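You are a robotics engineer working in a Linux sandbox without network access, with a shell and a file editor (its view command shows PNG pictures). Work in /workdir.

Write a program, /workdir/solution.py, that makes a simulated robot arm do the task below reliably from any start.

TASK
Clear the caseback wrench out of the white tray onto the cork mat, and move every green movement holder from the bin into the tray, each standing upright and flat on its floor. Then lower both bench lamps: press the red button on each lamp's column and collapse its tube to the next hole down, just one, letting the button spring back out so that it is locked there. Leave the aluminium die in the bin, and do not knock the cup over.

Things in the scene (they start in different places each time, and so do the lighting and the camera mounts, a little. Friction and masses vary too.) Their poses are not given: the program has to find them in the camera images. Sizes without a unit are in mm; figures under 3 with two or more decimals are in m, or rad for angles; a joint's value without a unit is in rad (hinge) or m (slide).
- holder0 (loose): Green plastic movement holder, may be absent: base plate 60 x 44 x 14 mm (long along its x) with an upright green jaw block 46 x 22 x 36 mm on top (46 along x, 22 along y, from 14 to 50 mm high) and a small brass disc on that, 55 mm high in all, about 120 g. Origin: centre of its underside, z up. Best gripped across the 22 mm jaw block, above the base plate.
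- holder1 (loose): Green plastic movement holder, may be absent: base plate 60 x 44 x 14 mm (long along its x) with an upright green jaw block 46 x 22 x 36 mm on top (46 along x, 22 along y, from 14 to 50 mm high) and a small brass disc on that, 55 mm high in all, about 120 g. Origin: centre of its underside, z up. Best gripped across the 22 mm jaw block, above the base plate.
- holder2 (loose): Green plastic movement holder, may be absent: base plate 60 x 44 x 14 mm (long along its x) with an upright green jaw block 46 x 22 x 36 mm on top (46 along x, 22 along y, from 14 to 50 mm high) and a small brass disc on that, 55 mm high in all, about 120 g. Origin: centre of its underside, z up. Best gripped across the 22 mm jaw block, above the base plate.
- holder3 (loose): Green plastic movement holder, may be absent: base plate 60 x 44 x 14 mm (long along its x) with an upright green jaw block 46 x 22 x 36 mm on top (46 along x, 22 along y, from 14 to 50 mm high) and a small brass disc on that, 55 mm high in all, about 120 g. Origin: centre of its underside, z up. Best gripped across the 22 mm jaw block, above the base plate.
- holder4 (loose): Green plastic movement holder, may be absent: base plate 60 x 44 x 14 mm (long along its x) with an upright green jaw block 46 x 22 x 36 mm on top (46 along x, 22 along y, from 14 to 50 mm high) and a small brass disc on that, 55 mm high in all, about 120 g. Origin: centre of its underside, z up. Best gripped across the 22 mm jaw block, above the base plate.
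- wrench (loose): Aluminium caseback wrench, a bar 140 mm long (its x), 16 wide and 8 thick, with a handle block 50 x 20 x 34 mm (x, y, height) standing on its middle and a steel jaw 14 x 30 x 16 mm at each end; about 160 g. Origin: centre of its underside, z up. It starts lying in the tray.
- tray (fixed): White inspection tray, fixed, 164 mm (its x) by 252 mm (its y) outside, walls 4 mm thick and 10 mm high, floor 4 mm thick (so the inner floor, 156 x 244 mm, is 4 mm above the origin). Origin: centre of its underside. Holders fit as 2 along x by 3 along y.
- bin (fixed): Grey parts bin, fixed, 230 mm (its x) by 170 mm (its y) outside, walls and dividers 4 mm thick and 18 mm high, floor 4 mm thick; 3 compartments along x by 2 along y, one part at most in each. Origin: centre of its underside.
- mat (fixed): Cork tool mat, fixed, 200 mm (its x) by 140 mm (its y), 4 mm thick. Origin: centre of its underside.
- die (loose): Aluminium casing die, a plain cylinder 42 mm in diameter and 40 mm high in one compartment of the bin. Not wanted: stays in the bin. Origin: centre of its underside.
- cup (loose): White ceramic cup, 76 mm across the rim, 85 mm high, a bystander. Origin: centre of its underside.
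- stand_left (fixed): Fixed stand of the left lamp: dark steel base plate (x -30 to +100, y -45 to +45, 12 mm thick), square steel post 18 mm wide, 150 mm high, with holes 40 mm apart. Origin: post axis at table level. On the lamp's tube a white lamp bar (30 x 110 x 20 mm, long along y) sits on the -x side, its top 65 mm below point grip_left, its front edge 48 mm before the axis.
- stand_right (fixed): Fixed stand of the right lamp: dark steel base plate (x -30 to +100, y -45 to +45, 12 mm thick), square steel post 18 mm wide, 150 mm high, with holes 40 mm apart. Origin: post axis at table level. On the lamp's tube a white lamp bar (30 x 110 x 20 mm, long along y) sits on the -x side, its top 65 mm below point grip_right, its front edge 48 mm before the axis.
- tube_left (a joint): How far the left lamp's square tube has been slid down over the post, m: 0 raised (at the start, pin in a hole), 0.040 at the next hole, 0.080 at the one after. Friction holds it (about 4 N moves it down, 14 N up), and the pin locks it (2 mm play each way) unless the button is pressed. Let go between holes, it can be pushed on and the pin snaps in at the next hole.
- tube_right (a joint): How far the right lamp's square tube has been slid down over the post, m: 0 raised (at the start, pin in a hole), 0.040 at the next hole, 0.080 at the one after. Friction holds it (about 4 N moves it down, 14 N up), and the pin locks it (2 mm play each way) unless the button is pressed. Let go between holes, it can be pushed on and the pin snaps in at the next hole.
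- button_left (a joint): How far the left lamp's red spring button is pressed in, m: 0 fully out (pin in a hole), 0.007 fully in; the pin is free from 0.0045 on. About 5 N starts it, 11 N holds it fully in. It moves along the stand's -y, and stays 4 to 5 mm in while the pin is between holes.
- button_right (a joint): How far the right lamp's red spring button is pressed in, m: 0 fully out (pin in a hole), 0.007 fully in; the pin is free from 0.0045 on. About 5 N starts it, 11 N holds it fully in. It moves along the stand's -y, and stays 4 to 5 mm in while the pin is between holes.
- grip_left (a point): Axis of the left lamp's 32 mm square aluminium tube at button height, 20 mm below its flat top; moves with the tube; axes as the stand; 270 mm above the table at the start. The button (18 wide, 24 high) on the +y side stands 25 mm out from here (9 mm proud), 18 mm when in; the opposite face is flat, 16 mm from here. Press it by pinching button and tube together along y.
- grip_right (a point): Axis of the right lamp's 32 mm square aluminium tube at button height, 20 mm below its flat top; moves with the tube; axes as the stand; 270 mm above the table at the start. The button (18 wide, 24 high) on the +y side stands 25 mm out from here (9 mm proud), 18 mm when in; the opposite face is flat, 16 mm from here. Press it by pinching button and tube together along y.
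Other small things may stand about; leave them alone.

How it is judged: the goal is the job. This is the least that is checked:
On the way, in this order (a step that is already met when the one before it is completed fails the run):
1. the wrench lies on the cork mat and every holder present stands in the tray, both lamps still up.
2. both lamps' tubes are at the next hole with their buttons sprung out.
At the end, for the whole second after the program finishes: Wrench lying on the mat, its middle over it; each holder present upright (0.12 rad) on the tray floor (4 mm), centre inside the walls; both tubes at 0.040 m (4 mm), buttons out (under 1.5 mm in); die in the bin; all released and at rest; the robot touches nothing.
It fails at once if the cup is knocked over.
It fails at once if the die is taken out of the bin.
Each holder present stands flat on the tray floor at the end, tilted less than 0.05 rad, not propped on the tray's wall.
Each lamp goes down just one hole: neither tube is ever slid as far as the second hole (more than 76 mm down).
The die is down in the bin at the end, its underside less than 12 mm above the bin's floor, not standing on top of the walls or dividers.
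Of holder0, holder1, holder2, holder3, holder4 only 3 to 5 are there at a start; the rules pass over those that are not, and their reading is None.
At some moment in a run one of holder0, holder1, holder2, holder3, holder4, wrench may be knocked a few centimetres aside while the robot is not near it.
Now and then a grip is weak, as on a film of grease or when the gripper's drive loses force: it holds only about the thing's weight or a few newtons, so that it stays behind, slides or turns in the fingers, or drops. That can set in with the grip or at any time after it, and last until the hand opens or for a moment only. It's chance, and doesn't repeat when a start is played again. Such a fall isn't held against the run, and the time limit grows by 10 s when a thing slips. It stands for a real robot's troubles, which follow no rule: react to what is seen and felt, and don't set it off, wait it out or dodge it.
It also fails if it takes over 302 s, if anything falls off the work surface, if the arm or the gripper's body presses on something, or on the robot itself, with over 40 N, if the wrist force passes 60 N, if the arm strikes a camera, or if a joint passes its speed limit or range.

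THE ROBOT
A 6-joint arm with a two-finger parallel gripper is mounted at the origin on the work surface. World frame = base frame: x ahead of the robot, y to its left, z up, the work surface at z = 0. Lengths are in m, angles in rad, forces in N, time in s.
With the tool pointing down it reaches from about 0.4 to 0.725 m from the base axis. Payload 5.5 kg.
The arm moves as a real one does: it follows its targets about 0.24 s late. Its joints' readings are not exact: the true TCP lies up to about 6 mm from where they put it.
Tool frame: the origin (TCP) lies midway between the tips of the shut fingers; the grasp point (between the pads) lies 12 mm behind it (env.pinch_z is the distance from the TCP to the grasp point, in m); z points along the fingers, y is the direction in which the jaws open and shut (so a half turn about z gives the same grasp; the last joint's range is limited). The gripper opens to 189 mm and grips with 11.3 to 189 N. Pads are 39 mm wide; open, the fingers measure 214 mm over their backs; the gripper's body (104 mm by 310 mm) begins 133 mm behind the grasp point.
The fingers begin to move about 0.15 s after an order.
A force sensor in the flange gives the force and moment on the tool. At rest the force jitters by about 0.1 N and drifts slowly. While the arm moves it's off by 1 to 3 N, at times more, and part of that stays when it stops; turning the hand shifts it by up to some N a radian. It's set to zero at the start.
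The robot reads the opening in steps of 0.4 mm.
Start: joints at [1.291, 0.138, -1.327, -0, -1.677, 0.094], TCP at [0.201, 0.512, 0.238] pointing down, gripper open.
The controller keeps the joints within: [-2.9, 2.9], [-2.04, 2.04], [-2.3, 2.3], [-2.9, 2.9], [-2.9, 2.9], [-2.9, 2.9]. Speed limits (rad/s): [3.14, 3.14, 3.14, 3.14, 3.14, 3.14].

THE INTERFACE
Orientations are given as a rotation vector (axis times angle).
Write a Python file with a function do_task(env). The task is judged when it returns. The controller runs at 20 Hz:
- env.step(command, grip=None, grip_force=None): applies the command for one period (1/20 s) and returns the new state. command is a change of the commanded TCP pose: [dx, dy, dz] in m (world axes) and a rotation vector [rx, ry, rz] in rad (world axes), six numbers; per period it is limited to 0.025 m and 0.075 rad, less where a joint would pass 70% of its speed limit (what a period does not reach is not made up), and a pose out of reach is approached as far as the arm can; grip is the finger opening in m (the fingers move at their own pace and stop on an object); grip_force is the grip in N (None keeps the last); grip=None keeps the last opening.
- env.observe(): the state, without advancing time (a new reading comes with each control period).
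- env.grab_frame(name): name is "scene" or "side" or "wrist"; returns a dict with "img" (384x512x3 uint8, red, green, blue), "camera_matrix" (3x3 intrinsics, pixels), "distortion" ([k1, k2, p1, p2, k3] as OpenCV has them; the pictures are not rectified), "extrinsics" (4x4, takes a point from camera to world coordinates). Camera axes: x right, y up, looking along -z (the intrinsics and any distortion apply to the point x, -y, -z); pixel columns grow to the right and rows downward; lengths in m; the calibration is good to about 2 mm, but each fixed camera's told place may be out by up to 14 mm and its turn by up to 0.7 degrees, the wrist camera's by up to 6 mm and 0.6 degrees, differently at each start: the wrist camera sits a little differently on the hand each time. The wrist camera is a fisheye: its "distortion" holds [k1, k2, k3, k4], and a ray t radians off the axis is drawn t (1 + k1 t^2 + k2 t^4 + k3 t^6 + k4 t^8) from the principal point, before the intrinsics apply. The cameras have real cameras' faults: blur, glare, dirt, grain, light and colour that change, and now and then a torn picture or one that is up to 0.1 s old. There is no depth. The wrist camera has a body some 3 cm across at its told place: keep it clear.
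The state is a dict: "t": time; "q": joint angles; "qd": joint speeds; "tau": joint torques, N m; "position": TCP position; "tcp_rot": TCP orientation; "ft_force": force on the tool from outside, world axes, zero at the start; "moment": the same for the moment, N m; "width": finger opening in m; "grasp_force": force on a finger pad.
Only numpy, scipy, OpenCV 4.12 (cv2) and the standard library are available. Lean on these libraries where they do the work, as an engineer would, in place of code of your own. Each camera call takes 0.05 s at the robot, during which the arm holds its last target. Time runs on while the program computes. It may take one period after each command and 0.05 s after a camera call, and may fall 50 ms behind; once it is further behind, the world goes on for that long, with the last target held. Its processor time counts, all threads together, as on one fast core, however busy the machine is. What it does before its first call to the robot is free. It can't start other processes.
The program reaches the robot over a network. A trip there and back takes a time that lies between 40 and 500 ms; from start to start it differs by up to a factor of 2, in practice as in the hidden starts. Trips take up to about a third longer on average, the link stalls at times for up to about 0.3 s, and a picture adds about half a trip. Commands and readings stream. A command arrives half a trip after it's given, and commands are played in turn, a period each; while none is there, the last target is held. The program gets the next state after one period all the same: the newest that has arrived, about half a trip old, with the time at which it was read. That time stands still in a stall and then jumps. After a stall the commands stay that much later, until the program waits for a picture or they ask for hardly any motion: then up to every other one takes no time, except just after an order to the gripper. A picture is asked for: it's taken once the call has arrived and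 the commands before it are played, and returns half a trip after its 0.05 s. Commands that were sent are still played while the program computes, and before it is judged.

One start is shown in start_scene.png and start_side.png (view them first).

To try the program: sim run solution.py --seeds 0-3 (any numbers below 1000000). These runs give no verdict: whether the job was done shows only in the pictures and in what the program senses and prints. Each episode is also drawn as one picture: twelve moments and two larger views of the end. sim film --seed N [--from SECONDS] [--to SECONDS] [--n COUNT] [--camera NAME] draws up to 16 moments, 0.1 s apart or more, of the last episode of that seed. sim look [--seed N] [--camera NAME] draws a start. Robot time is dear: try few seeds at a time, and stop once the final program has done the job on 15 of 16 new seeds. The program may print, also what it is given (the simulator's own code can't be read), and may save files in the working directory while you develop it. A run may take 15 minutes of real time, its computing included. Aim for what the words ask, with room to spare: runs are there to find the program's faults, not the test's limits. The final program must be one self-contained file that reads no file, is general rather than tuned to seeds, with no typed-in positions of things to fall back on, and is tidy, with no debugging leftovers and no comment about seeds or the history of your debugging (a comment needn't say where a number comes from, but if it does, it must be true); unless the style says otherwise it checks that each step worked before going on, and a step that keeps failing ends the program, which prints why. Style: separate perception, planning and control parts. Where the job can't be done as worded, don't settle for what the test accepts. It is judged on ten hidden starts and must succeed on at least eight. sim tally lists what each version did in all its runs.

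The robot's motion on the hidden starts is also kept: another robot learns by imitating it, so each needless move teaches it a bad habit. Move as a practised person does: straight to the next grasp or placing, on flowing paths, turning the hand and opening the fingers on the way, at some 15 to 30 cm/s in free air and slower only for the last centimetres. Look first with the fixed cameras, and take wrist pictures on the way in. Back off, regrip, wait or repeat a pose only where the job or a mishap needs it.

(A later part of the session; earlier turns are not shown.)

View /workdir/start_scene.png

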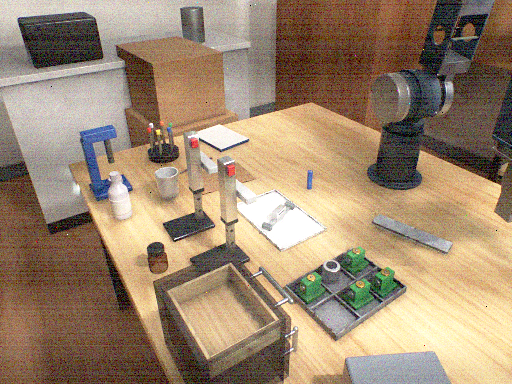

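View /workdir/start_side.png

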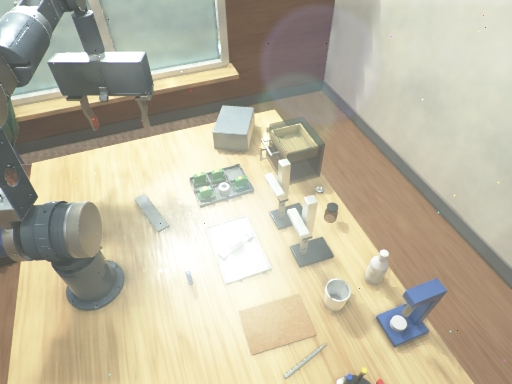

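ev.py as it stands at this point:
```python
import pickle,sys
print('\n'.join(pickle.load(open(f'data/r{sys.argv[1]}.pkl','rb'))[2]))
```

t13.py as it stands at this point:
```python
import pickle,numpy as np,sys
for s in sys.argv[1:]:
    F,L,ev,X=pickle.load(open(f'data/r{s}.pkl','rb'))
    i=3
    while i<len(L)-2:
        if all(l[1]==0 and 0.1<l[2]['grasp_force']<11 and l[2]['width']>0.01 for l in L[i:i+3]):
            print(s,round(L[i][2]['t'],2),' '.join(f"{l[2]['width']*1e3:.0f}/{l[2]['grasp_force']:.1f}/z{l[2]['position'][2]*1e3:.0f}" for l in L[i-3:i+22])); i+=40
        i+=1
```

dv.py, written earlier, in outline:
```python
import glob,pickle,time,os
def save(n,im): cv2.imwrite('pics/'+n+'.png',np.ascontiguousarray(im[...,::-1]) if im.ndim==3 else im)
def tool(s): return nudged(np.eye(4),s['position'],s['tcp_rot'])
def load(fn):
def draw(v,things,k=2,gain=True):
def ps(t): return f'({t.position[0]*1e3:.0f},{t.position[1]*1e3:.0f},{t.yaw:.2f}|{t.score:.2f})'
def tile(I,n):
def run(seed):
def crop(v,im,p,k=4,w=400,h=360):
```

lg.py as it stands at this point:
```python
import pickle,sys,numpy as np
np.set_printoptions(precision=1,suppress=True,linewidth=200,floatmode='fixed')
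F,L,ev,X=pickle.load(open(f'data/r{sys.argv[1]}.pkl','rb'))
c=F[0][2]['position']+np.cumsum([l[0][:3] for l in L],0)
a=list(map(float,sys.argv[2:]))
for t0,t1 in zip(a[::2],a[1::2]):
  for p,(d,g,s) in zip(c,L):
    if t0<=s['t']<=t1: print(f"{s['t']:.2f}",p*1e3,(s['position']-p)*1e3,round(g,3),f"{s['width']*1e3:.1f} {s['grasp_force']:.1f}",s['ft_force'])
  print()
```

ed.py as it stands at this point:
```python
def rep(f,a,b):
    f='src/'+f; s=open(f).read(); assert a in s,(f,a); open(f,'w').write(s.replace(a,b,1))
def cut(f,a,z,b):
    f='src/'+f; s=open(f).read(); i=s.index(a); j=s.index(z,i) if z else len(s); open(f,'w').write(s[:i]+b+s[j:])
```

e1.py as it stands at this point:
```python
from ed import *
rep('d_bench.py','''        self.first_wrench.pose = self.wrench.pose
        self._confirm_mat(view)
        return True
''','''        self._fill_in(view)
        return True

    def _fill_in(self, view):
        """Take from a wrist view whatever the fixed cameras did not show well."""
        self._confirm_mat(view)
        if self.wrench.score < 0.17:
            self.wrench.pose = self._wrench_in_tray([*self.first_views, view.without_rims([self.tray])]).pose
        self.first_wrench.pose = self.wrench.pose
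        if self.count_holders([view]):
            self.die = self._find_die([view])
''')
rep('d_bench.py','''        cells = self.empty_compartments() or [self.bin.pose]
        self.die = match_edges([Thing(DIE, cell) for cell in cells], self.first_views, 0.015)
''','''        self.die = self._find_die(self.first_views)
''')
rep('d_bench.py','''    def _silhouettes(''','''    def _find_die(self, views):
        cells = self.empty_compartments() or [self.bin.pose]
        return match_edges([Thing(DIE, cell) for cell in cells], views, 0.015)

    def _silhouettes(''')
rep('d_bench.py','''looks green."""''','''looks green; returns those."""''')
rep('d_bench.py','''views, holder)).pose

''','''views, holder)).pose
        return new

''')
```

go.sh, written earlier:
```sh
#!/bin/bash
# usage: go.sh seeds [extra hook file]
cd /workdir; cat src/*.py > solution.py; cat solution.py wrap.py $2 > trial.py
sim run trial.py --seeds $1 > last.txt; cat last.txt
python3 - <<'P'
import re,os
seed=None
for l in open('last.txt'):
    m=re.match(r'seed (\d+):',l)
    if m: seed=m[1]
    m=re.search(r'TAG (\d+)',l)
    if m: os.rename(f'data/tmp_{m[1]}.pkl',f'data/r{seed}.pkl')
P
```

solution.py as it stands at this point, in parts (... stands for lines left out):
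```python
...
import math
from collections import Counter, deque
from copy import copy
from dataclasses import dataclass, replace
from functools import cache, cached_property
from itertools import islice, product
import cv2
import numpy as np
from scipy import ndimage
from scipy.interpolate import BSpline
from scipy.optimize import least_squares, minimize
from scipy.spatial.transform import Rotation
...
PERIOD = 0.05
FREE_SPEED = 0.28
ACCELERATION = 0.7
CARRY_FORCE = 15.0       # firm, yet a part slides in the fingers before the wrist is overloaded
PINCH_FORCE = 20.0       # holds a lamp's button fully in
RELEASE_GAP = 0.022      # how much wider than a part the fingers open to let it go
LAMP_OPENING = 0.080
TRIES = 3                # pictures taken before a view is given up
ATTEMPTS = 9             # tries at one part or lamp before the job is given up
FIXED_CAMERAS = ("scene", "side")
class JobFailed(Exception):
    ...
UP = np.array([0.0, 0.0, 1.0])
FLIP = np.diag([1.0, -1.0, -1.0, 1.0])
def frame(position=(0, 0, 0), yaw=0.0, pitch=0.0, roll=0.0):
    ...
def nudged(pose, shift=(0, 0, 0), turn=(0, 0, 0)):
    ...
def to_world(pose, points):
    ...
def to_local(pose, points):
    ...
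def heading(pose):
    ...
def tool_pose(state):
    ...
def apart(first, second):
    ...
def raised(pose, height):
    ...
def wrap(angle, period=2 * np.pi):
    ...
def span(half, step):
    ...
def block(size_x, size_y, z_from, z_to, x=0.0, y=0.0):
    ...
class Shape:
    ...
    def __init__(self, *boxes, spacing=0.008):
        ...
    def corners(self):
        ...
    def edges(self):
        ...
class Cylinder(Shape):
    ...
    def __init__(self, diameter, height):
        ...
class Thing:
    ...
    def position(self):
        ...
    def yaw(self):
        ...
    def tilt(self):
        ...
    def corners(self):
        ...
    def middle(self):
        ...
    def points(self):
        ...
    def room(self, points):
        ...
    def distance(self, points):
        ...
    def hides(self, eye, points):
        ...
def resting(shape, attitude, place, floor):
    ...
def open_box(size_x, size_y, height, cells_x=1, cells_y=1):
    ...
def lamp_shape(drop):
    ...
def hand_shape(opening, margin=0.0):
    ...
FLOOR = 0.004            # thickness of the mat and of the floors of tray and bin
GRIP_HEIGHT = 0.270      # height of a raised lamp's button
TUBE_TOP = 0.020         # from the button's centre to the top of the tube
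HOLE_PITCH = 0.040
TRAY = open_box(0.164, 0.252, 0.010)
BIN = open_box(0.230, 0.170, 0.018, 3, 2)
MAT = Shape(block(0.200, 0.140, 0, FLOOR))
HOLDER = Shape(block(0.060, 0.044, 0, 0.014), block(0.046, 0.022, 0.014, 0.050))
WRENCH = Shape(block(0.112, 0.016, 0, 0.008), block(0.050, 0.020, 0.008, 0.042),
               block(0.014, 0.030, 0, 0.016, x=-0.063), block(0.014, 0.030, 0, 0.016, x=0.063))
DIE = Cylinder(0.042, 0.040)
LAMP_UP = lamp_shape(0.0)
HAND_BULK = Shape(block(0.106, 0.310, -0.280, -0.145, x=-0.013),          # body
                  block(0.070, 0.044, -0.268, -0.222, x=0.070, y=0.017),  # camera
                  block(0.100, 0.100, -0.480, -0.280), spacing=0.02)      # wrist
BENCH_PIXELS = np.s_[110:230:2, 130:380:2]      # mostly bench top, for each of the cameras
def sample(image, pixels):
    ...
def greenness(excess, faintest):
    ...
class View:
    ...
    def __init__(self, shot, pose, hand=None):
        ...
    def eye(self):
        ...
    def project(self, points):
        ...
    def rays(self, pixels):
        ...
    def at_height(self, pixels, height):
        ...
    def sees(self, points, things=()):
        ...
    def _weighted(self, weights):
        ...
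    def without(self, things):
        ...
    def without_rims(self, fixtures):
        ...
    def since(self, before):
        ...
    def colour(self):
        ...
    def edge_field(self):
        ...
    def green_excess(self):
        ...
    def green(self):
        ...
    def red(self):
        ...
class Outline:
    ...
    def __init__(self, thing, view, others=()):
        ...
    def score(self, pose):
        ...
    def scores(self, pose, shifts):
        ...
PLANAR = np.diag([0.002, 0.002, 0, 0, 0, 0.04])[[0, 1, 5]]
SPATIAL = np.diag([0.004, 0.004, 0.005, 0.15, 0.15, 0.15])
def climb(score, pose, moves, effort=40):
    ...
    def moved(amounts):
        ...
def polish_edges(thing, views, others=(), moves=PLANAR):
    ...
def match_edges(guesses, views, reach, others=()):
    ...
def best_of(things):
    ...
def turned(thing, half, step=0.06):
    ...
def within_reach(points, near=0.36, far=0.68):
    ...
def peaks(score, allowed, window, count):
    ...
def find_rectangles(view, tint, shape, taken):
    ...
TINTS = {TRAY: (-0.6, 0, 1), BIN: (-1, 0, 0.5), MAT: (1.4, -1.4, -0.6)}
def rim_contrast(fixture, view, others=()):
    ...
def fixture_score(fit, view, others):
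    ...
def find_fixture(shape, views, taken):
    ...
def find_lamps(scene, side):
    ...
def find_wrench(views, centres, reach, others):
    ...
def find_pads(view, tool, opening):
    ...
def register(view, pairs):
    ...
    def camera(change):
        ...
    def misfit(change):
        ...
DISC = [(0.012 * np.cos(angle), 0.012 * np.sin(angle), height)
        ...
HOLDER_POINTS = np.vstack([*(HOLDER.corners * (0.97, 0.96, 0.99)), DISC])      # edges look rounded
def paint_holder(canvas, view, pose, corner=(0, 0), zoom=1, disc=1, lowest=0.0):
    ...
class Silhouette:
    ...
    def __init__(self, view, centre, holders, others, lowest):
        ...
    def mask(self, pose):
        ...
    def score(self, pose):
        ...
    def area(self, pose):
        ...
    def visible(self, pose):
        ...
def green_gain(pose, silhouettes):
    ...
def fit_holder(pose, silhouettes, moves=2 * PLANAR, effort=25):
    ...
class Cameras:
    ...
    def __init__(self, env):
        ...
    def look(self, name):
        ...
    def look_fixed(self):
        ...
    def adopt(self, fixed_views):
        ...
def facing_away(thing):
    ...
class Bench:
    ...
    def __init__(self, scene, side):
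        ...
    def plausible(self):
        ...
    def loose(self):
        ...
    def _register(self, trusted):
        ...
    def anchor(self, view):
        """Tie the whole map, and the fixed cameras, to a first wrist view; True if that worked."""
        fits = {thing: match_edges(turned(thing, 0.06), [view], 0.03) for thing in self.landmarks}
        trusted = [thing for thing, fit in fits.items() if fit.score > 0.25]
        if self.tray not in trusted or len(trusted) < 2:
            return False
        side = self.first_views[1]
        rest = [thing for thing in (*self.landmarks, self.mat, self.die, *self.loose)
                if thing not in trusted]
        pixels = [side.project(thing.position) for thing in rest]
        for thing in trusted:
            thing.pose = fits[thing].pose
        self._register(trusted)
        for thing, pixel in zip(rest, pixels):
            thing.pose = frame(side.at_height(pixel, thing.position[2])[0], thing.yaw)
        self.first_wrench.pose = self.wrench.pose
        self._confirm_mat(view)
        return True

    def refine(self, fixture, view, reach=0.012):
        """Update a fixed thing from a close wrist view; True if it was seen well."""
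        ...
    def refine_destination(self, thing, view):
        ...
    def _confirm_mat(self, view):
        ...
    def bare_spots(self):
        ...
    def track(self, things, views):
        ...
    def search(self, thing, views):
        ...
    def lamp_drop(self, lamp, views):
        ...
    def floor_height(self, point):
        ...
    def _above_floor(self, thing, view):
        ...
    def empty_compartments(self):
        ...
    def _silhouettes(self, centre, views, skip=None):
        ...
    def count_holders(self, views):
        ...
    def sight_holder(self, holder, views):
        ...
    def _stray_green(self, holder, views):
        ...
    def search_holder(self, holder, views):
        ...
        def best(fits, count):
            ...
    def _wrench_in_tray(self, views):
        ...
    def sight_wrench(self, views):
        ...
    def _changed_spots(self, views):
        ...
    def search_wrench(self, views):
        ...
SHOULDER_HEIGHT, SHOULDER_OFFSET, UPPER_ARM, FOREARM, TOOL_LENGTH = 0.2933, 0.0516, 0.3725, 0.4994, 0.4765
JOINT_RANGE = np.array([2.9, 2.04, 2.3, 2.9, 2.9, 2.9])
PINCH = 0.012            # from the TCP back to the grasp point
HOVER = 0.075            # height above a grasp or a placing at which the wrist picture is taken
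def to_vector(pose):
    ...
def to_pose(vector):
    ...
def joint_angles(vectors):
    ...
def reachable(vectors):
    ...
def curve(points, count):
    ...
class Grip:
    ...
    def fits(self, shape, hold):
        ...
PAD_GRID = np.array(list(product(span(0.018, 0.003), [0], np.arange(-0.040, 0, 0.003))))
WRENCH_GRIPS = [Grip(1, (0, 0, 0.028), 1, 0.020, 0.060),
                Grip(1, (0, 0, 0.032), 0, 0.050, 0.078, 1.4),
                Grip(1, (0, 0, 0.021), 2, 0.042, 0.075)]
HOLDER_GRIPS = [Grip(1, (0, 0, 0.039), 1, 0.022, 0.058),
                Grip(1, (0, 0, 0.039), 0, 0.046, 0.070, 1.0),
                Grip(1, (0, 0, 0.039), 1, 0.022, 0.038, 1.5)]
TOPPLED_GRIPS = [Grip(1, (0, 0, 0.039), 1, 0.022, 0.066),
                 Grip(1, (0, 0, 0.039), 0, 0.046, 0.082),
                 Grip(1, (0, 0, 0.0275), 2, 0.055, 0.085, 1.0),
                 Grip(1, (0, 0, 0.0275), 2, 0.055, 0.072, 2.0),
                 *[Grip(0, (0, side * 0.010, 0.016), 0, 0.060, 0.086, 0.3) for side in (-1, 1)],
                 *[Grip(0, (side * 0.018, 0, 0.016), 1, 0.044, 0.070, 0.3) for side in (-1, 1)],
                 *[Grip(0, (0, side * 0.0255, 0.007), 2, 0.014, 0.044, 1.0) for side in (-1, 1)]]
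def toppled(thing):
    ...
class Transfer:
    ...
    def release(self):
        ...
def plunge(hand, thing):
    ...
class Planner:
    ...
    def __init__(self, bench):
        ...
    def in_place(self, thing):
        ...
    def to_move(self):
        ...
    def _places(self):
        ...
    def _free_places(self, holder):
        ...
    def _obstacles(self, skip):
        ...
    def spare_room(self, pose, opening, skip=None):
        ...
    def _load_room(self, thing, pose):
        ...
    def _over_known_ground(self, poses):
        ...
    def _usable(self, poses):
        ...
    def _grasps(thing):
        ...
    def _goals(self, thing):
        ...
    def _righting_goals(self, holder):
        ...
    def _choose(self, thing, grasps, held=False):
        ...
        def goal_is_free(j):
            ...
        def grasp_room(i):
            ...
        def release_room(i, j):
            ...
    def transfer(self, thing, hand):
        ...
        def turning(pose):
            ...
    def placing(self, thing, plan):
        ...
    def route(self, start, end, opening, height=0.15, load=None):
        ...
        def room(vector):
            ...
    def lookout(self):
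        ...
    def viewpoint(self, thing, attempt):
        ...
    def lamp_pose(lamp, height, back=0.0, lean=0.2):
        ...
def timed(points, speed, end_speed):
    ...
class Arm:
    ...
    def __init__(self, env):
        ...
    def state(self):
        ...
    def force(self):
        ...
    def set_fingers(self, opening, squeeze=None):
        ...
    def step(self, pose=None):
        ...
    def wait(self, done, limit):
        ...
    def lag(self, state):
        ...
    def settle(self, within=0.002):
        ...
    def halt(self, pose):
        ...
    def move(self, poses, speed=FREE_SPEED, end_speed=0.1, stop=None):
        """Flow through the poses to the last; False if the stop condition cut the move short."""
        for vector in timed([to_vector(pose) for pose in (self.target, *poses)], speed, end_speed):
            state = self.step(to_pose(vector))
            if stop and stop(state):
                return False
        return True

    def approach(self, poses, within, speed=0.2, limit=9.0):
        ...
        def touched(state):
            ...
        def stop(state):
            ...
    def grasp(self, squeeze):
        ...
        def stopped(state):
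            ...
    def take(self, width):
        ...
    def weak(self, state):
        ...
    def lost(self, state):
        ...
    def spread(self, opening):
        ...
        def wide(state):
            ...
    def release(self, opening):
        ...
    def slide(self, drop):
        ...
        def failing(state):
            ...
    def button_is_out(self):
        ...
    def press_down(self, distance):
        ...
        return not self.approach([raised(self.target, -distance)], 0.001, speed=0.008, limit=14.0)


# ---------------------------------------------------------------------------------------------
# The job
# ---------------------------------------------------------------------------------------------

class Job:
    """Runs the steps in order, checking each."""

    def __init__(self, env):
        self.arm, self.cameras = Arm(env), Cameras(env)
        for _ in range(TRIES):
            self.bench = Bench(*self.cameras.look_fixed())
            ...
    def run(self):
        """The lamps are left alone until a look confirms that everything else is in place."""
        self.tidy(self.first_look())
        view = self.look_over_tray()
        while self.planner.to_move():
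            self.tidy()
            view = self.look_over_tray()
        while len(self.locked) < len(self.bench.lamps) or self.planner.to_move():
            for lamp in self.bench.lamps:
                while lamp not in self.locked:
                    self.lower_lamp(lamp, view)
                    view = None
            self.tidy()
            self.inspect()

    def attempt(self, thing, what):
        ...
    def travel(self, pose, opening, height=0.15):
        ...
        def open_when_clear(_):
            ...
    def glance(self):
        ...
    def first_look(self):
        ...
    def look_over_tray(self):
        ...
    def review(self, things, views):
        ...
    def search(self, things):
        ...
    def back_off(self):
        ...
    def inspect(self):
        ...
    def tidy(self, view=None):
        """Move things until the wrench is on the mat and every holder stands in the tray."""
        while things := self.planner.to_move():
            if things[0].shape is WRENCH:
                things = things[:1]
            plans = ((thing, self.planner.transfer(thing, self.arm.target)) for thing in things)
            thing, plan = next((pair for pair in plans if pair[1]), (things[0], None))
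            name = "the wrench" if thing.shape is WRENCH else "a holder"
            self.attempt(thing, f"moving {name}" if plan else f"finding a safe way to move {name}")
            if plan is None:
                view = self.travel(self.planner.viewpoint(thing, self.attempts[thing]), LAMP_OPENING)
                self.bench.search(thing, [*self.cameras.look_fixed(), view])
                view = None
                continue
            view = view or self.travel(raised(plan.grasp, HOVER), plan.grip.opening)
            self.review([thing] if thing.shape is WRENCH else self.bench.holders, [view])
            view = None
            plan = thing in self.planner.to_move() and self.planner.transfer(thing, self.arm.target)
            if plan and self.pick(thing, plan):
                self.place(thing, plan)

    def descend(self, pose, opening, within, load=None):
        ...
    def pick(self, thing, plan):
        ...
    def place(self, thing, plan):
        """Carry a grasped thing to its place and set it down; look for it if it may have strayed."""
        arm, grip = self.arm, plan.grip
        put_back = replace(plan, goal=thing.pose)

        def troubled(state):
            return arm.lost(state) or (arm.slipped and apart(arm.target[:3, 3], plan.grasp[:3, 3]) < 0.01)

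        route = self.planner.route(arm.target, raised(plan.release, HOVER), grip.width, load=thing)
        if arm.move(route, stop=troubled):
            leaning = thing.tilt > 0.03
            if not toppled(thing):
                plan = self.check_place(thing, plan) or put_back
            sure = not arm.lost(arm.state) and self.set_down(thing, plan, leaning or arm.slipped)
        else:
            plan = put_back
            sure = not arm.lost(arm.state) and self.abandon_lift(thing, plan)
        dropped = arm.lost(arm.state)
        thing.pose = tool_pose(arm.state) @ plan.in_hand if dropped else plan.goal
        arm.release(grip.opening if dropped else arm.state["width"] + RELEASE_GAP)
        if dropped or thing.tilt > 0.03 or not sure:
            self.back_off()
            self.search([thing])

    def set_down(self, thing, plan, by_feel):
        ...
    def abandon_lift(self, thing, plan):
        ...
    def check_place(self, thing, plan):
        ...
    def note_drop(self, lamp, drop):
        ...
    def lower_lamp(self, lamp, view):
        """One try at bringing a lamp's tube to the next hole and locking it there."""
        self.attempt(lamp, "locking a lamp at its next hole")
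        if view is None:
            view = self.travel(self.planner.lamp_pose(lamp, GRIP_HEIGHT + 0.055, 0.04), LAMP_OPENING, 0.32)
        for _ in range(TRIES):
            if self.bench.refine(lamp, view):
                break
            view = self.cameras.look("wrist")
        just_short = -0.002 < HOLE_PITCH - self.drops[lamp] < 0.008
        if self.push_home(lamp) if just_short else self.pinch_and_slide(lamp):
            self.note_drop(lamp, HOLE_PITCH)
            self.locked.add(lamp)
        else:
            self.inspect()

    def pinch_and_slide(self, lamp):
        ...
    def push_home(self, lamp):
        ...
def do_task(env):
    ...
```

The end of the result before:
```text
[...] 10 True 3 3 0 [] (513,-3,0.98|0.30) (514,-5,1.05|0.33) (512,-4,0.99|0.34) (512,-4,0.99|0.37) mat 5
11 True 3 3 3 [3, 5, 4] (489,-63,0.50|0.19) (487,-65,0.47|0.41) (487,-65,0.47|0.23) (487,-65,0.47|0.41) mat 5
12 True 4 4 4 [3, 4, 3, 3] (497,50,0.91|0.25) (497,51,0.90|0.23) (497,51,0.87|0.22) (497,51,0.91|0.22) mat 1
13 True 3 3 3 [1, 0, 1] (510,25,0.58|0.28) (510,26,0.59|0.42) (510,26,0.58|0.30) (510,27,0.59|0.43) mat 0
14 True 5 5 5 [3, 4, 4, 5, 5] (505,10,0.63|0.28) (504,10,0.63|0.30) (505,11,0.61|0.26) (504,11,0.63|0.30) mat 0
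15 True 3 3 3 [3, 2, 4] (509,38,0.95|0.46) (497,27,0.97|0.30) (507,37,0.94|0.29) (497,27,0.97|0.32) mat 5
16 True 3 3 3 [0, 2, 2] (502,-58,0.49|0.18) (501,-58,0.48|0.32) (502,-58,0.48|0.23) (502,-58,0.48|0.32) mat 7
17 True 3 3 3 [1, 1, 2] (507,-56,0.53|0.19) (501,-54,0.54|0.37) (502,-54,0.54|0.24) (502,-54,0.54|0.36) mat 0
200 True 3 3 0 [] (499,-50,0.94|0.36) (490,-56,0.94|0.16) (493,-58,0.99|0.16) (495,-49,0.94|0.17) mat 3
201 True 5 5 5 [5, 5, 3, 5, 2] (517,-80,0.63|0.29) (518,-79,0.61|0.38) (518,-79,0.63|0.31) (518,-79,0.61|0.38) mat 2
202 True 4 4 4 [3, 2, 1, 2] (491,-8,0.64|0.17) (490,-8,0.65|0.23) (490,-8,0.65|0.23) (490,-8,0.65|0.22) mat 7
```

```bash
cd /workdir && for s in 200 201 202; do python3 ev.py $s | grep -E "search|halt|pick|lamp_drop|^end" | cut -c1-330; done; python3 t13.py 201; cat > t19.py <<'E'
from dv import *
import sys
I=[]
for s in sys.argv[1:]:
    V,T,ev=run(int(s)); sc=[v for v in V if v.name=='scene'][-1]; sd=[v for v in V if v.name=='side'][-1]
    w=[v for v in V if v.name=='wrist' and abs(v.s['position'][2]-.245)<.02][-1]
    I+=[crop(v,draw(v,[],3),np.array([.57,-.05,.06]),3,640,560) for v in (sc,sd,w)]
save('a',tile(I,3))
E
python3 t19.py 200 201 202
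```

View /workdir/pics/a.png

```text
8.55 f3 Job.pick [W(490.0,-55.6,4 y0.94 t0.00|0.36) ax1 [0.493, -0.052, 0.025, 0.94, -0.4, 0.0]->[0.483, -0.322, 0.025, -0.092, -0.4, 0.0]] => True  cpu0.10
17.04 f5 Job.pick [H(433.8,247.2,4 y-0.02 t0.00|0.00) ax1 [0.434, 0.247, 0.031, -0.019, 0.0, 0.0]->[0.5, -0.1, 0.031, -0.086, 0.0, 0.0]] => True  cpu0.07
25.31 f7 Job.pick [H(511.7,327.2,4 y-0.00 t0.00|0.00) ax1 [0.512, 0.327, 0.031, -0.003, 0.0, 0.0]->[0.502, -0.023, 0.031, -0.08, 0.0, 0.0]] => True  cpu0.06
33.47 f9 Job.pick [H(437.4,328.4,4 y-0.09 t0.00|0.00) ax1 [0.437, 0.328, 0.031, -0.095, 0.0, 0.0]->[0.508, 0.052, 0.031, -0.077, 0.0, 0.0]] => True  cpu0.06
52.62 f14 Bench.lamp_drop [L(678.1,70.1,-0 y-0.20 t0.00|0.49) [ ]] => 0.0410  cpu0.14
52.62 f14 Bench.lamp_drop [L(673.9,-162.3,0 y0.13 t0.00|0.62) [ ]] => 0.0390  cpu0.04
end [L(678.1,70.1,-0 y-0.20 t0.00|0.49) L(673.9,-162.3,0 y0.13 t0.00|0.62) B(515.2,288.5,0 y-0.05 t0.00|0.62) T(501.8,-18.7,0 y-0.08 t0.00|0.56) M(477.8,-319.1,0 y-0.09 t0.00|0.38) W(477.8,-319.1,4 y-0.09 t0.00|0.36) H(494.7,-97.8,4 y-0.09 t0.00|0.00) H(507.5,57.7,4 y-0.08 t0.00|0.00) H(501.7,-22.3,4 y-0.11 t0.00|0.00)]
7.53 f3 Job.pick [W(516.7,-80.4,4 y0.63 t0.00|0.29) ax1 [0.52, -0.078, 0.021, 0.631, -0.32, 0.0]->[0.532, -0.304, 0.021, 0.013, -0.32, -0.0]] => True  cpu0.07
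16.22 f5 Job.pick [H(590.0,250.4,4 y0.02 t0.00|0.00) ax1 [0.592, 0.25, 0.031, 0.024, -0.16, 0.0]->[0.482, -0.105, 0.031, 0.037, -0.16, 0.0]] => True  cpu0.06
24.18 f10 Bench.search [H(513.5,323.5,4 y-0.04 t0.00|0.00) [  ]] => None [H(516.7,312.0,4 y0.03 t0.00|0.85) [  ]] cpu0.32
25.69 f10 Job.pick [H(516.0,247.3,4 y-0.02 t0.00|0.00) ax1 [0.516, 0.247, 0.031, -0.024, 0.0, 0.0]->[0.479, -0.033, 0.031, 0.039, 0.0, 0.0]] => True  cpu0.07
25.89 f10 Arm.halt [] => None  cpu0.00
29.18 f11 Job.pick [H(514.9,248.0,4 y-0.00 t0.00|0.00) ax1 [0.515, 0.248, 0.031, -0.003, 0.0, 0.0]->[0.479, -0.033, 0.031, 0.039, 0.0, 0.0]] => True  cpu0.09
36.83 f13 Job.pick [H(441.0,246.3,4 y0.02 t0.00|0.00) ax1 [0.441, 0.246, 0.031, 0.016, 0.0, 0.0]->[0.552, -0.028, 0.031, 0.03, 0.0, 0.0]] => True  cpu0.07
44.89 f15 Job.pick [H(520.2,311.4,4 y0.02 t0.00|0.85) ax1 [0.521, 0.311, 0.031, 0.015, -0.08, -0.0]->[0.55, -0.105, 0.031, 0.032, -0.08, 0.0]] => True  cpu0.06
53.77 f17 Job.pick [H(440.2,319.7,4 y0.02 t0.00|0.00) ax1 [0.44, 0.32, 0.031, 0.021, 0.0, 0.0]->[0.473, 0.044, 0.031, 0.03, 0.0, 0.0]] => True  cpu0.06
59.25 f18 Arm.halt [] => None  cpu0.00
62.66 f21 Bench.search [H(478.1,45.8,4 y0.03 t0.00|0.00) [  ]] => None [H(476.0,47.6,4 y0.01 t0.00|0.84) [  ]] cpu0.31
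78.41 f25 Bench.lamp_drop [L(680.4,22.6,0 y-0.11 t0.00|0.53) [ ]] => 0.0390  cpu0.11
78.46 f25 Bench.lamp_drop [L(672.7,-177.3,0 y-0.04 t0.00|0.63) [ ]] => 0.0400  cpu0.03
end [L(680.4,22.6,0 y-0.11 t0.00|0.53) L(672.7,-177.3,0 y-0.04 t0.00|0.63) B(514.5,286.1,0 y0.02 t0.00|0.55) T(516.1,-29.2,0 y0.03 t0.00|0.59) M(527.2,-303.6,0 y0.04 t0.00|0.42) W(527.2,-303.6,4 y0.04 t0.00|0.29) H(547.0,-29.6,4 y0.04 t0.00|0.00) H(475.2,47.2,4 y0.02 t0.00|0.84) H(480.5,-30.2,4 y0.05 t0.00|0.00) H(550.4,-105.0,4
7.42 f3 Job.pick [W(490.5,-8.2,4 y0.65 t0.00|0.17) ax1 [0.492, -0.007, 0.02, 0.648, -0.16, -0.0]->[0.486, -0.3, 0.02, 0.082, -0.16, -0.0]] => True  cpu0.07
16.64 f5 Job.pick [H(565.7,324.7,4 y0.12 t0.00|0.00) ax1 [0.566, 0.325, 0.031, 0.122, 0.0, 0.0]->[0.464, -0.106, 0.031, 0.044, 0.0, 0.0]] => True  cpu0.07
25.31 f7 Job.pick [H(424.4,235.3,4 y0.11 t0.00|0.00) ax1 [0.424, 0.235, 0.031, 0.109, 0.0, 0.0]->[0.461, -0.034, 0.031, 0.049, 0.0, 0.0]] => True  cpu0.06
33.15 f12 Bench.search [H(490.9,327.6,4 y0.12 t0.00|0.00) [  ]] => None [H(485.9,339.1,4 y0.03 t0.00|0.72) [  ]] cpu1.16
34.73 f12 Job.pick [H(485.9,339.1,4 y0.03 t0.00|0.72) ax1 [0.486, 0.339, 0.031, 0.03, 0.0, 0.0]->[0.533, -0.031, 0.031, 0.048, 0.0, 0.0]] => True  cpu0.07
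43.05 f14 Job.pick [H(416.1,315.7,4 y0.12 t0.00|0.00) ax1 [0.417, 0.316, 0.031, 0.123, -0.08, 0.0]->[0.537, -0.106, 0.031, 0.045, -0.08, 0.0]] => True  cpu0.07
63.81 f19 Bench.lamp_drop [L(690.4,40.8,0 y-0.00 t0.00|0.32) [ ]] => 0.0420  cpu0.10
63.86 f19 Bench.lamp_drop [L(674.0,-163.0,0 y0.08 t0.00|0.48) [ ]] => 0.0400  cpu0.03
end [L(690.4,40.8,0 y-0.00 t0.00|0.32) L(674.0,-163.0,0 y0.08 t0.00|0.48) B(496.9,282.5,0 y0.10 t0.00|0.39) T(492.1,-37.8,0 y0.04 t0.00|0.58) M(486.7,-306.0,0 y0.12 t0.00|0.35) W(486.7,-306.0,4 y0.12 t0.00|0.17) H(459.8,-34.6,4 y0.05 t0.00|0.00) H(531.2,-113.0,4 y0.05 t0.00|0.00) H(536.2,-30.0,4 y0.04 t0.00|0.72) H(466.6,-110.5,
201 25.85 22/15.0/z32 22/15.0/z32 22/15.0/z32 22/8.7/z32 22/4.1/z32 22/3.6/z31 22/3.6/z31 22/3.6/z31 22/3.6/z31 22/3.6/z31 22/3.6/z31 22/3.6/z31 22/3.6/z31 23/0.0/z31 40/0.0/z31 43/0.0/z31 43/0.0/z31 44/0.0/z31 44/0.0/z31 44/0.0/z31 44/0.0/z31 44/0.0/z31 44/0.0/z31 44/0.0/z33 44/0.0/z37
```

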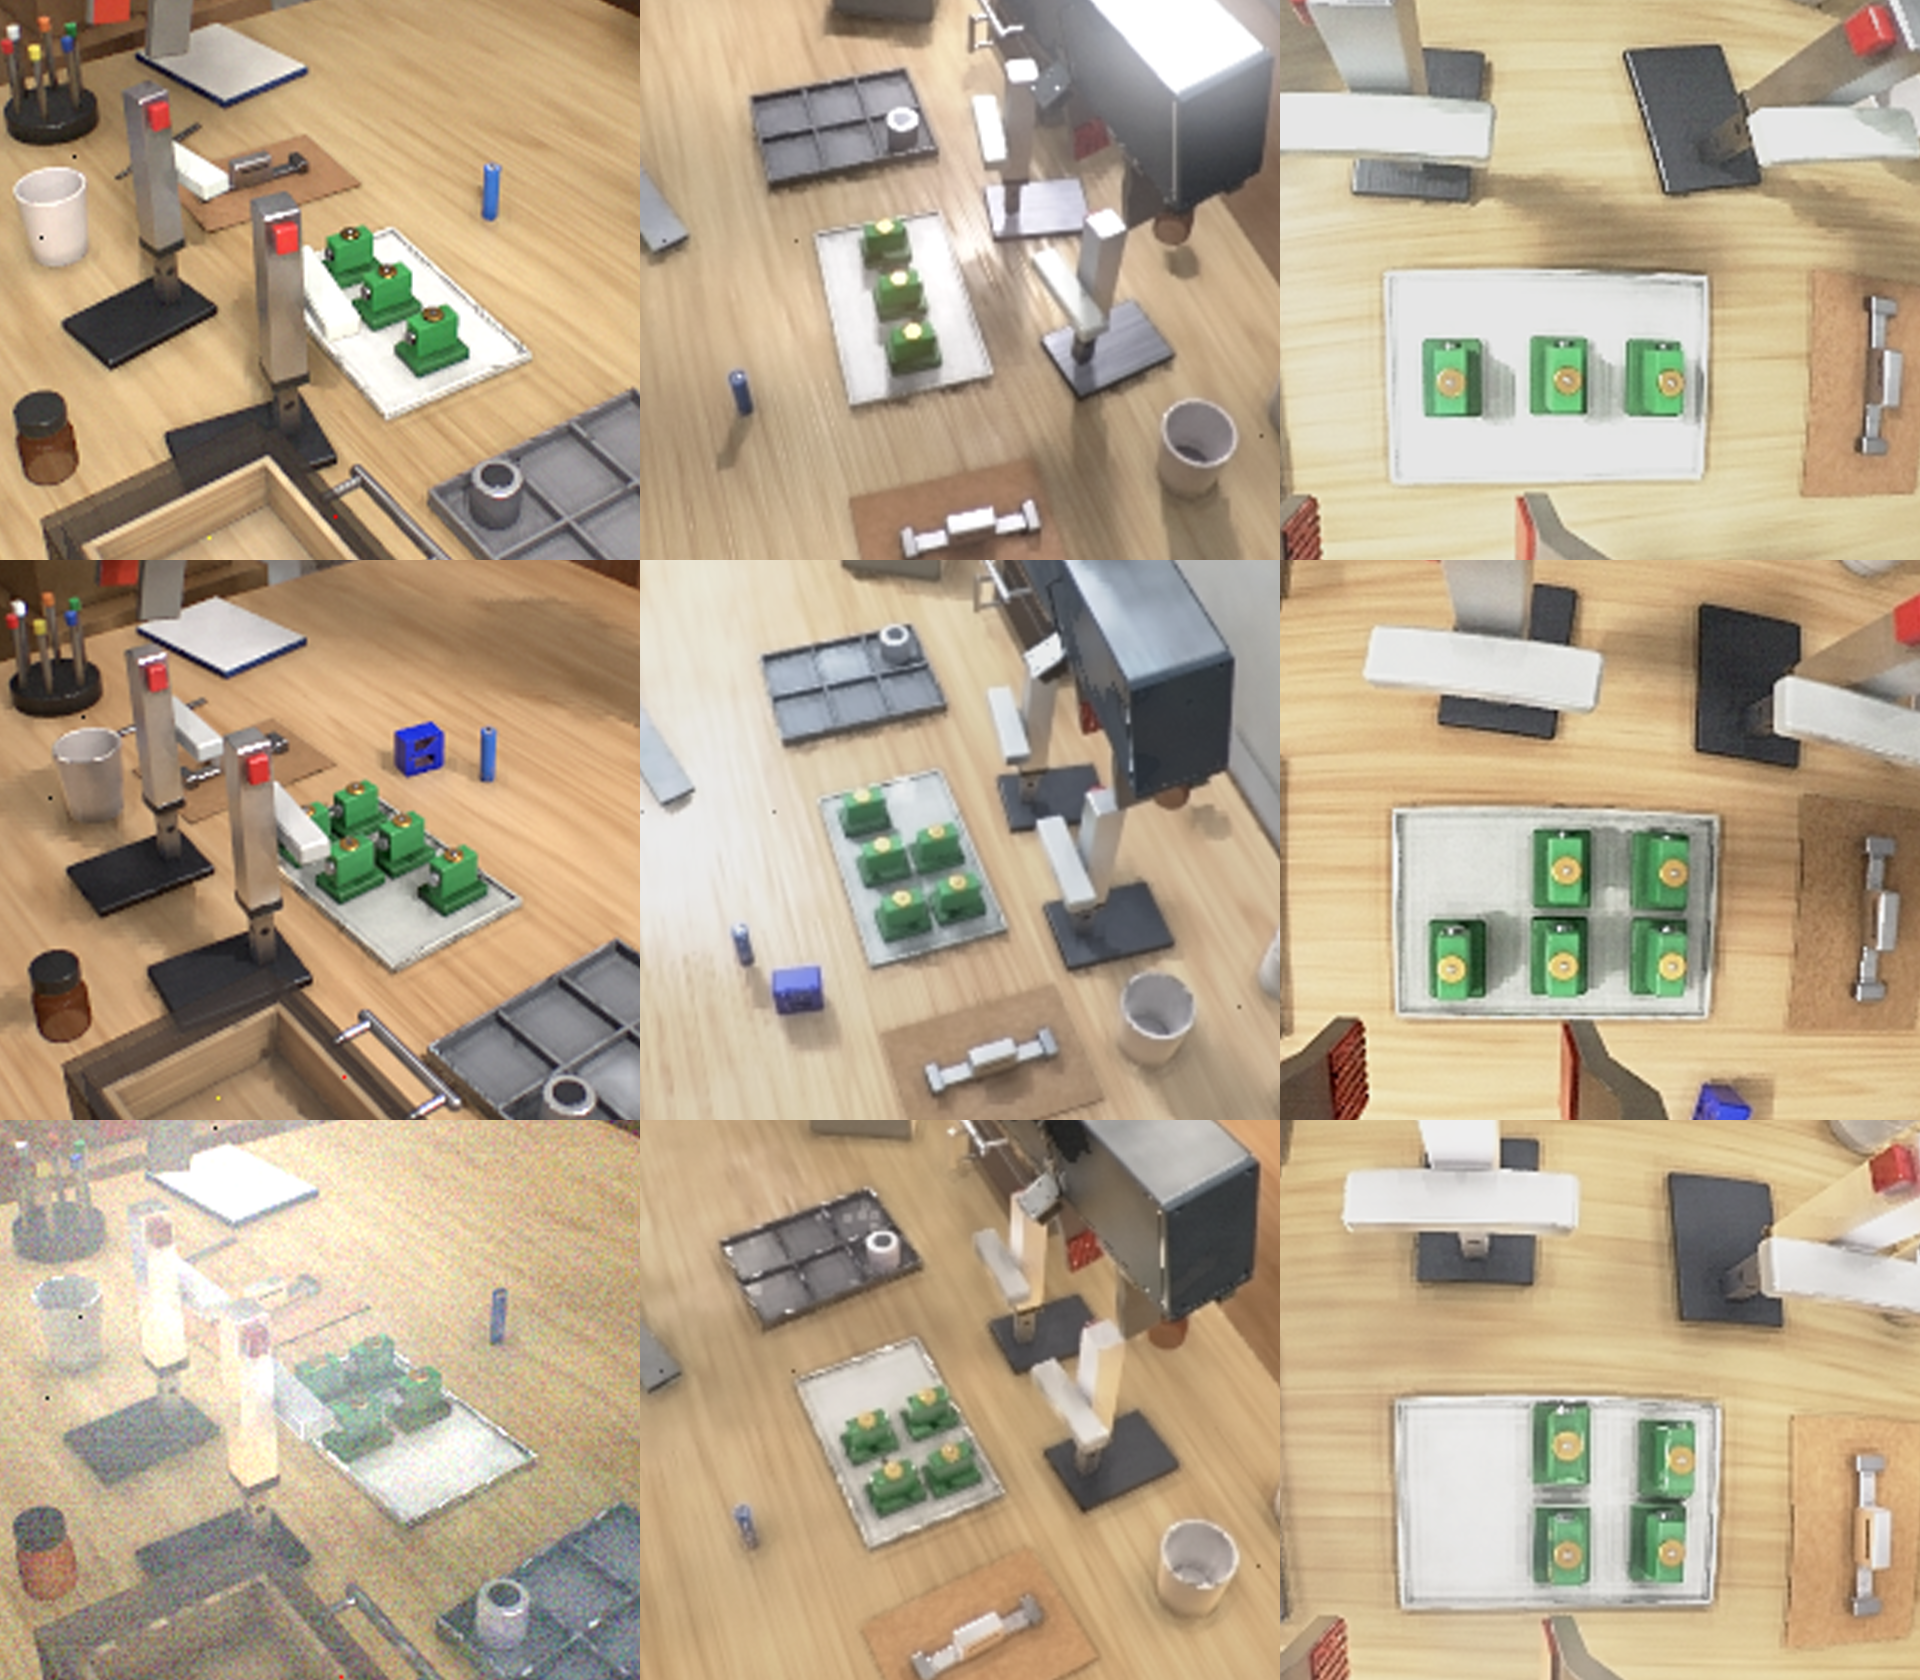

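```bash
cd /workdir && python3 ev.py 201 | awk '$1>53 && $1<63' | cut -c1-120;  python3 lg.py 201 53.6 54.6 58.4 60.6
```

```text
53.18 f17 Arm.approach [[  ] 0.0300] => True  cpu0.03
53.77 f17 Arm.grasp [15.0000] => 0.0218  cpu0.02
53.77 f17 Job.pick [H(440.2,319.7,4 y0.02 t0.00|0.00) ax1 [0.44, 0.32, 0.031, 0.021, 0.0, 0.0]->[0.473, 0.044, 0.031, 0.
53.77 f17 Planner.route [  0.0220] => [  ]  cpu0.01
56.09 f18 Bench.refine [T(510.8,-30.7,0 y0.03 t0.00|0.59)  0.0060] => True [T(516.1,-29.2,0 y0.03 t0.00|0.59)  0.0060] c
56.09 f18 Bench.sight_holder [H(547.1,-29.3,4 y0.03 t0.00|0.00) []] => H(547.0,-29.1,4 y0.03 t0.00|0.88)  cpu0.03
56.09 f18 Bench.sight_holder [H(479.8,-30.5,4 y0.03 t0.00|0.00) []] => H(480.4,-30.6,4 y0.03 t0.00|0.84)  cpu0.02
56.09 f18 Bench.sight_holder [H(549.1,-105.6,4 y0.03 t0.00|0.85) []] => H(550.6,-106.3,4 y0.05 t0.00|0.88)  cpu0.02
56.10 f18 Bench.sight_holder [H(483.0,-108.8,4 y0.04 t0.00|0.00) []] => H(484.0,-108.9,4 y0.02 t0.00|0.87)  cpu0.02
56.10 f18 Planner.placing [H(473.5,47.4,85 y0.03 t0.00|0.00) ax1 [0.44, 0.32, 0.031, 0.021, 0.0, 0.0]->[0.473, 0.044, 0.
56.10 f18 Planner.route [  0.0220 0.0940 H(472.5,44.2,79 y0.03 t0.00|0.00)] => [  ]  cpu0.02
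57.04 f18 Arm.approach [[  ] 0.0100] => True  cpu0.03
59.25 f18 Arm.halt [] => None  cpu0.00
60.19 f18 Arm.approach [[] 0.0030] => False  cpu0.11
62.66 f21 Bench.search [H(478.1,45.8,4 y0.03 t0.00|0.00) [  ]] => None [H(476.0,47.6,4 y0.01 t0.00|0.84) [  ]] cpu0.31
62.66 f21 Job.place [H(440.2,319.7,4 y0.02 t0.00|0.00) ax1 [0.44, 0.32, 0.031, 0.021, 0.0, 0.0]->[0.473, 0.044, 0.031, 0
62.66 f21 Planner.route [  0.0438 0.2500] => [  ]  cpu0.01
53.66 [440.3 319.7  31.0] [-0.1  0.5  1.4] 0.0 25.4 0.0 [1.5 0.6 0.3]
53.73 [440.3 319.7  31.0] [-0.0  0.4  1.3] 0.0 21.8 15.0 [-2.3  0.3  8.4]
53.77 [440.3 319.7  31.0] [-0.0  0.4  1.3] 0.0 21.8 15.0 [-2.4  0.5  8.6]
53.82 [440.3 319.7  32.4] [-0.0  0.4 -0.1] 0.0 21.8 15.0 [-2.5  0.6  8.5]
53.88 [440.3 319.7  34.4] [-0.0  0.5 -2.2] 0.0 21.8 15.0 [-4.1 -0.5  9.9]
53.93 [440.3 319.5  38.5] [-0.0  0.6 -6.2] 0.0 21.8 15.0 [-3.7 -0.6  9.9]
53.95 [440.3 319.2  44.3] [ -0.1   0.9 -12.0] 0.0 21.8 15.0 [-4.1 -1.0 10.1]
53.99 [440.4 318.5  51.8] [ -0.2   1.6 -19.5] 0.0 21.8 15.0 [-3.8 -0.5 10.3]
54.07 [440.6 317.2  60.8] [ -0.3   2.9 -28.5] 0.0 21.8 15.0 [-4.0 -0.9  9.9]
54.12 [440.8 314.9  71.4] [ -0.6   5.3 -39.1] 0.0 21.8 15.0 [-4.3 -0.8  9.9]
54.17 [441.3 311.0  83.2] [ -1.0   9.1 -50.9] 0.0 21.8 15.0 [-3.7 -1.1 10.0]
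54.23 [442.0 305.3  95.5] [ -1.8  14.8 -63.2] 0.0 21.8 15.0 [0.3 2.7 5.6]
54.28 [442.8 297.8 106.9] [ -3.6  21.2 -74.4] 0.0 21.8 15.0 [ 2.9  1.7 -2.1]
54.33 [443.9 288.8 117.0] [ -6.5  28.3 -83.1] 0.0 21.8 15.0 [-0.2 -1.7 -4.7]
54.38 [445.1 278.3 125.7] [ -8.5  37.2 -86.0] 0.0 21.8 15.0 [ 0.5 -0.5 -4.1]
54.43 [446.5 266.7 132.8] [ -9.1  48.2 -85.4] 0.0 21.8 15.0 [ 0.6 -0.1 -3.0]
54.46 [447.9 254.4 138.4] [-10.0  60.2 -86.5] 0.0 21.8 15.0 [ 0.7  0.6 -2.8]
54.51 [449.4 241.5 142.8] [-10.5  71.4 -81.2] 0.0 21.8 15.0 [ 0.9  0.5 -1.1]
54.55 [451.0 228.4 145.9] [-11.3  82.2 -76.0] 0.0 21.8 15.0 [ 1.0  1.6 -1.1]

58.43 [478.1  45.8  40.5] [0.0 0.4 8.1] 0.0 21.8 15.0 [ 1.3  0.1 -1.2]
58.49 [478.1  45.8  39.6] [0.0 0.4 7.9] 0.0 21.8 15.0 [ 1.1 -0.4 -0.6]
58.54 [478.1  45.8  38.7] [0.0 0.4 7.9] 0.0 21.8 15.0 [ 1.1 -0.8 -1.1]
58.59 [478.1  45.8  37.8] [0.0 0.4 7.9] 0.0 21.8 15.0 [ 1.6 -0.2 -0.6]
58.65 [478.1  45.8  37.0] [0.0 0.4 7.8] 0.0 21.8 15.0 [ 1.4 -0.3 -0.7]
58.69 [478.1  45.8  36.1] [0.0 0.4 7.9] 0.0 21.8 15.0 [ 1.2 -0.3 -0.7]
58.73 [478.1  45.8  35.2] [0.0 0.4 8.1] 0.0 21.8 15.0 [ 1.4 -0.2 -0.2]
58.75 [478.1  45.8  34.3] [0.0 0.4 8.6] 0.0 21.8 15.0 [ 1.4 -0.1 -0.7]
58.80 [478.1  45.8  33.4] [0.0 0.4 8.6] 0.0 21.8 15.0 [ 1.6 -0.1 -0.4]
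58.88 [478.1  45.8  32.5] [0.0 0.4 8.2] 0.0 21.8 15.0 [ 1.2 -0.3 -0.7]
58.94 [478.1  45.8  31.6] [0.0 0.4 7.9] 0.0 21.8 15.0 [ 1.3 -0.3 -0.3]
58.98 [478.1  45.8  31.0] [0.0 0.4 7.8] 0.0 21.8 15.0 [ 1.6 -0.4 -0.5]
59.03 [478.1  45.8  31.0] [0.0 0.4 6.9] 0.0 21.8 15.0 [ 1.3 -0.1 -0.3]
59.08 [478.1  45.8  31.0] [0.0 0.4 6.1] 0.0 21.8 15.0 [ 1.2  0.0 -0.8]
59.10 [478.1  45.8  31.0] [0.0 0.4 5.8] 0.0 21.8 15.0 [ 1.2 -0.8 -0.5]
59.19 [478.1  45.8  31.0] [0.0 0.3 4.9] 0.0 21.8 15.0 [-2.6 -5.2 21.8]
59.25 [477.5  45.3  39.8] [ 1.1  0.9 -4.5] 0.0 21.8 15.0 [-2.5 -3.8 22.1]
59.28 [477.5  45.3  39.8] [ 1.3  0.9 -4.9] 0.0 21.8 15.0 [-1.6 -3.8 21.7]
59.33 [477.5  45.3  39.8] [ 1.5  0.8 -5.4] 0.0 21.8 15.0 [-1.2 -4.1 21.9]
59.39 [477.5  45.3  39.8] [ 1.7  0.9 -6.0] 0.0 21.8 15.0 [-0.7 -4.0 21.8]
59.42 [477.5  45.3  39.8] [ 1.7  0.9 -6.2] 0.0 21.8 15.0 [-0.6 -4.0 21.6]
59.48 [477.5  45.3  39.8] [ 1.8  0.9 -6.3] 0.0 21.8 15.0 [-0.5 -4.2 19.5]
59.54 [477.5  45.3  39.8] [ 1.8  0.9 -6.3] 0.0 21.8 15.0 [-0.3 -4.3 19.8]
59.59 [477.5  45.3  39.8] [ 1.7  0.9 -6.3] 0.0 21.8 15.0 [ 5.1 -0.8  4.6]
59.64 [477.5  45.3  39.8] [ 0.6  0.7 -6.2] 0.0 21.8 15.0 [ 0.5  0.2 -1.0]
59.66 [477.5  45.3  39.8] [ 0.1  0.6 -6.1] 0.0 21.8 15.0 [ 1.0 -0.4 -1.5]
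59.71 [477.5  45.3  39.8] [-1.1  0.3 -5.6] 0.0 21.8 15.0 [ 0.5 -0.2 -1.0]
59.77 [477.5  45.3  39.8] [-1.9  0.2 -4.9] 0.0 21.8 15.0 [ 0.8 -0.7 -0.8]
59.83 [477.5  45.3  39.8] [-2.4  0.1 -4.2] 0.0 21.8 15.0 [ 1.5 -0.1 -1.1]
59.85 [477.5  45.3  39.8] [-2.6  0.0 -4.0] 0.0 21.8 15.0 [ 1.3 -0.2 -1.0]
59.94 [477.5  45.3  39.8] [-2.9 -0.0 -3.3] 0.0 21.8 15.0 [ 1.1 -0.4 -1.2]
59.99 [477.5  45.3  39.8] [-3.0 -0.0 -2.9] 0.0 21.8 15.0 [-0.1  0.1 -2.0]
60.00 [477.5  45.3  39.8] [-2.9 -0.1 -2.9] 0.0 21.8 15.0 [ 1.3 -0.2 -1.9]
60.10 [477.5  45.3  39.8] [-1.8  0.2 -1.6] 0.0 21.8 15.0 [ 1.4 -0.4 -1.1]
60.13 [477.5  45.3  39.8] [-1.5  0.3 -1.2] 0.0 21.8 15.0 [ 1.3 -0.2 -1.4]
60.19 [477.5  45.3  39.8] [-1.0  0.4 -0.7] 0.0 21.8 15.0 [ 1.0 -0.5 -1.1]
60.24 [477.5  45.3  39.8] [-0.7  0.4 -0.4] 0.044 21.8 15.0 [ 0.9 -0.4 -0.8]
60.30 [477.5  45.3  39.8] [-0.5  0.5 -0.1] 0.044 21.8 15.0 [ 0.9 -0.0 -1.1]
60.33 [477.5  45.3  39.8] [-0.4  0.5 -0.1] 0.044 21.8 15.0 [ 0.8 -0.2 -0.7]
60.38 [477.5  45.3  39.8] [-0.3  0.5  0.1] 0.044 21.8 15.0 [ 1.0 -0.5 -1.2]
60.44 [477.5  45.3  39.8] [-0.2  0.5  0.2] 0.044 21.8 15.0 [ 0.7 -0.6 -1.0]
60.49 [477.5  45.3  39.8] [-0.1  0.5  0.3] 0.044 21.8 15.0 [ 1.4 -0.5 -1.5]
60.53 [477.5  45.3  39.8] [-0.1  0.5  0.3] 0.044 21.8 15.0 [ 0.8 -1.0 -1.3]
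60.59 [477.5  45.3  39.8] [0.0 0.6 0.4] 0.044 30.0 0.0 [ 0.8 -0.8  0.5]
```

```bash
cd /workdir && cat > e1.py <<'E'
from ed import *
rep('g_job.py','''class Job:''','''NAMES = {WRENCH: "the wrench", HOLDER: "a holder"}


class Job:''')
rep('g_job.py','''name = "the wrench" if thing.shape is WRENCH else "a holder"''','name = NAMES[thing.shape]')
rep('g_job.py','''            self.inspect()

    def attempt''','''            self.inspect()
        drops = " and ".join(f"{1000 * drop:.0f}" for drop in self.drops.values())
        print(f"Done: wrench on the mat, {len(self.bench.holders)} holders in the tray, "
              f"lamps seen {drops} mm down")

    def attempt''')
rep('g_job.py','''        if moved:
''','''        if moved:
            print("Not where it was:", ", ".join(NAMES[thing.shape] for thing in moved))
''')
rep('g_job.py','''        dropped = arm.lost(arm.state)
''','''        dropped = arm.lost(arm.state)
        if dropped or arm.slipped:
            print("Lost hold of" if dropped else "Weak grip on", NAMES[thing.shape])
''')
rep('g_job.py','''            return True
        arm.release(grip.opening)
''','''            return True
        print("Could not grasp", NAMES[thing.shape])
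        arm.release(grip.opening)
''')
rep('g_job.py','''        else:
            self.inspect()
''','''        else:
            print("A lamp has not locked yet")
            self.inspect()
''')
E
grep -q NAMES src/g_job.py || python3 e1.py; ./go.sh 203; sim run solution.py --seeds 300-303 | tee v1.txt
```

```text
seed 203: ran (72.14 s, 3.61 s of it while the program computed)
  peaks (forces smoothed over 0.04 s; joint_speed as a share of its limit): {'wrist_N': 24.42, 'joint_speed': 0.25}
  printed:
    Not where it was: the wrench
    Done: wrench on the mat, 5 holders in the tray, lamps seen 41 and 40 mm down
    DONE
    TAG 10671407 holders 5 picks 6 searches 1 halts 0
seed 203 drawn, picture: /workdir/pics/film_59_203.png
1 run
seed 300: ran (50.71 s, 1.57 s of it while the program computed)
  peaks (forces smoothed over 0.04 s; joint_speed as a share of its limit): {'wrist_N': 24.23, 'joint_speed': 0.2}
  printed:
    Done: wrench on the mat, 3 holders in the tray, lamps seen 39 and 40 mm down
seed 301: ran (66.16 s, 3.01 s of it while the program computed)
  peaks (forces smoothed over 0.04 s; joint_speed as a share of its limit): {'wrist_N': 23.27, 'joint_speed': 0.28}
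  printed:
    Weak grip on a holder
    Weak grip on a holder
    Weak grip on a holder
    Done: wrench on the mat, 3 holders in the tray, lamps seen 39 and 44 mm down
seed 302: ran (74.33 s, 2.23 s of it while the program computed)
  peaks (forces smoothed over 0.04 s; joint_speed as a share of its limit): {'wrist_N': 23.94, 'joint_speed': 0.43}
  printed:
    Done: wrench on the mat, 5 holders in the tray, lamps seen 40 and 41 mm down
seed 303: ran (55.78 s, 2.91 s of it while the program computed)
  peaks (forces smoothed over 0.04 s; joint_speed as a share of its limit): {'wrist_N': 23.76, 'joint_speed': 0.21}
  printed:
    Not where it was: the wrench
    Done: wrench on the mat, 3 holders in the tray, lamps seen 42 and 40 mm down
seed 300 drawn, picture: /workdir/pics/film_63_300.png
seed 301 drawn, picture: /workdir/pics/film_63_301.png
seed 302 drawn, picture: /workdir/pics/film_63_302.png
seed 303 drawn, picture: /workdir/pics/film_63_303.png
4 run
```

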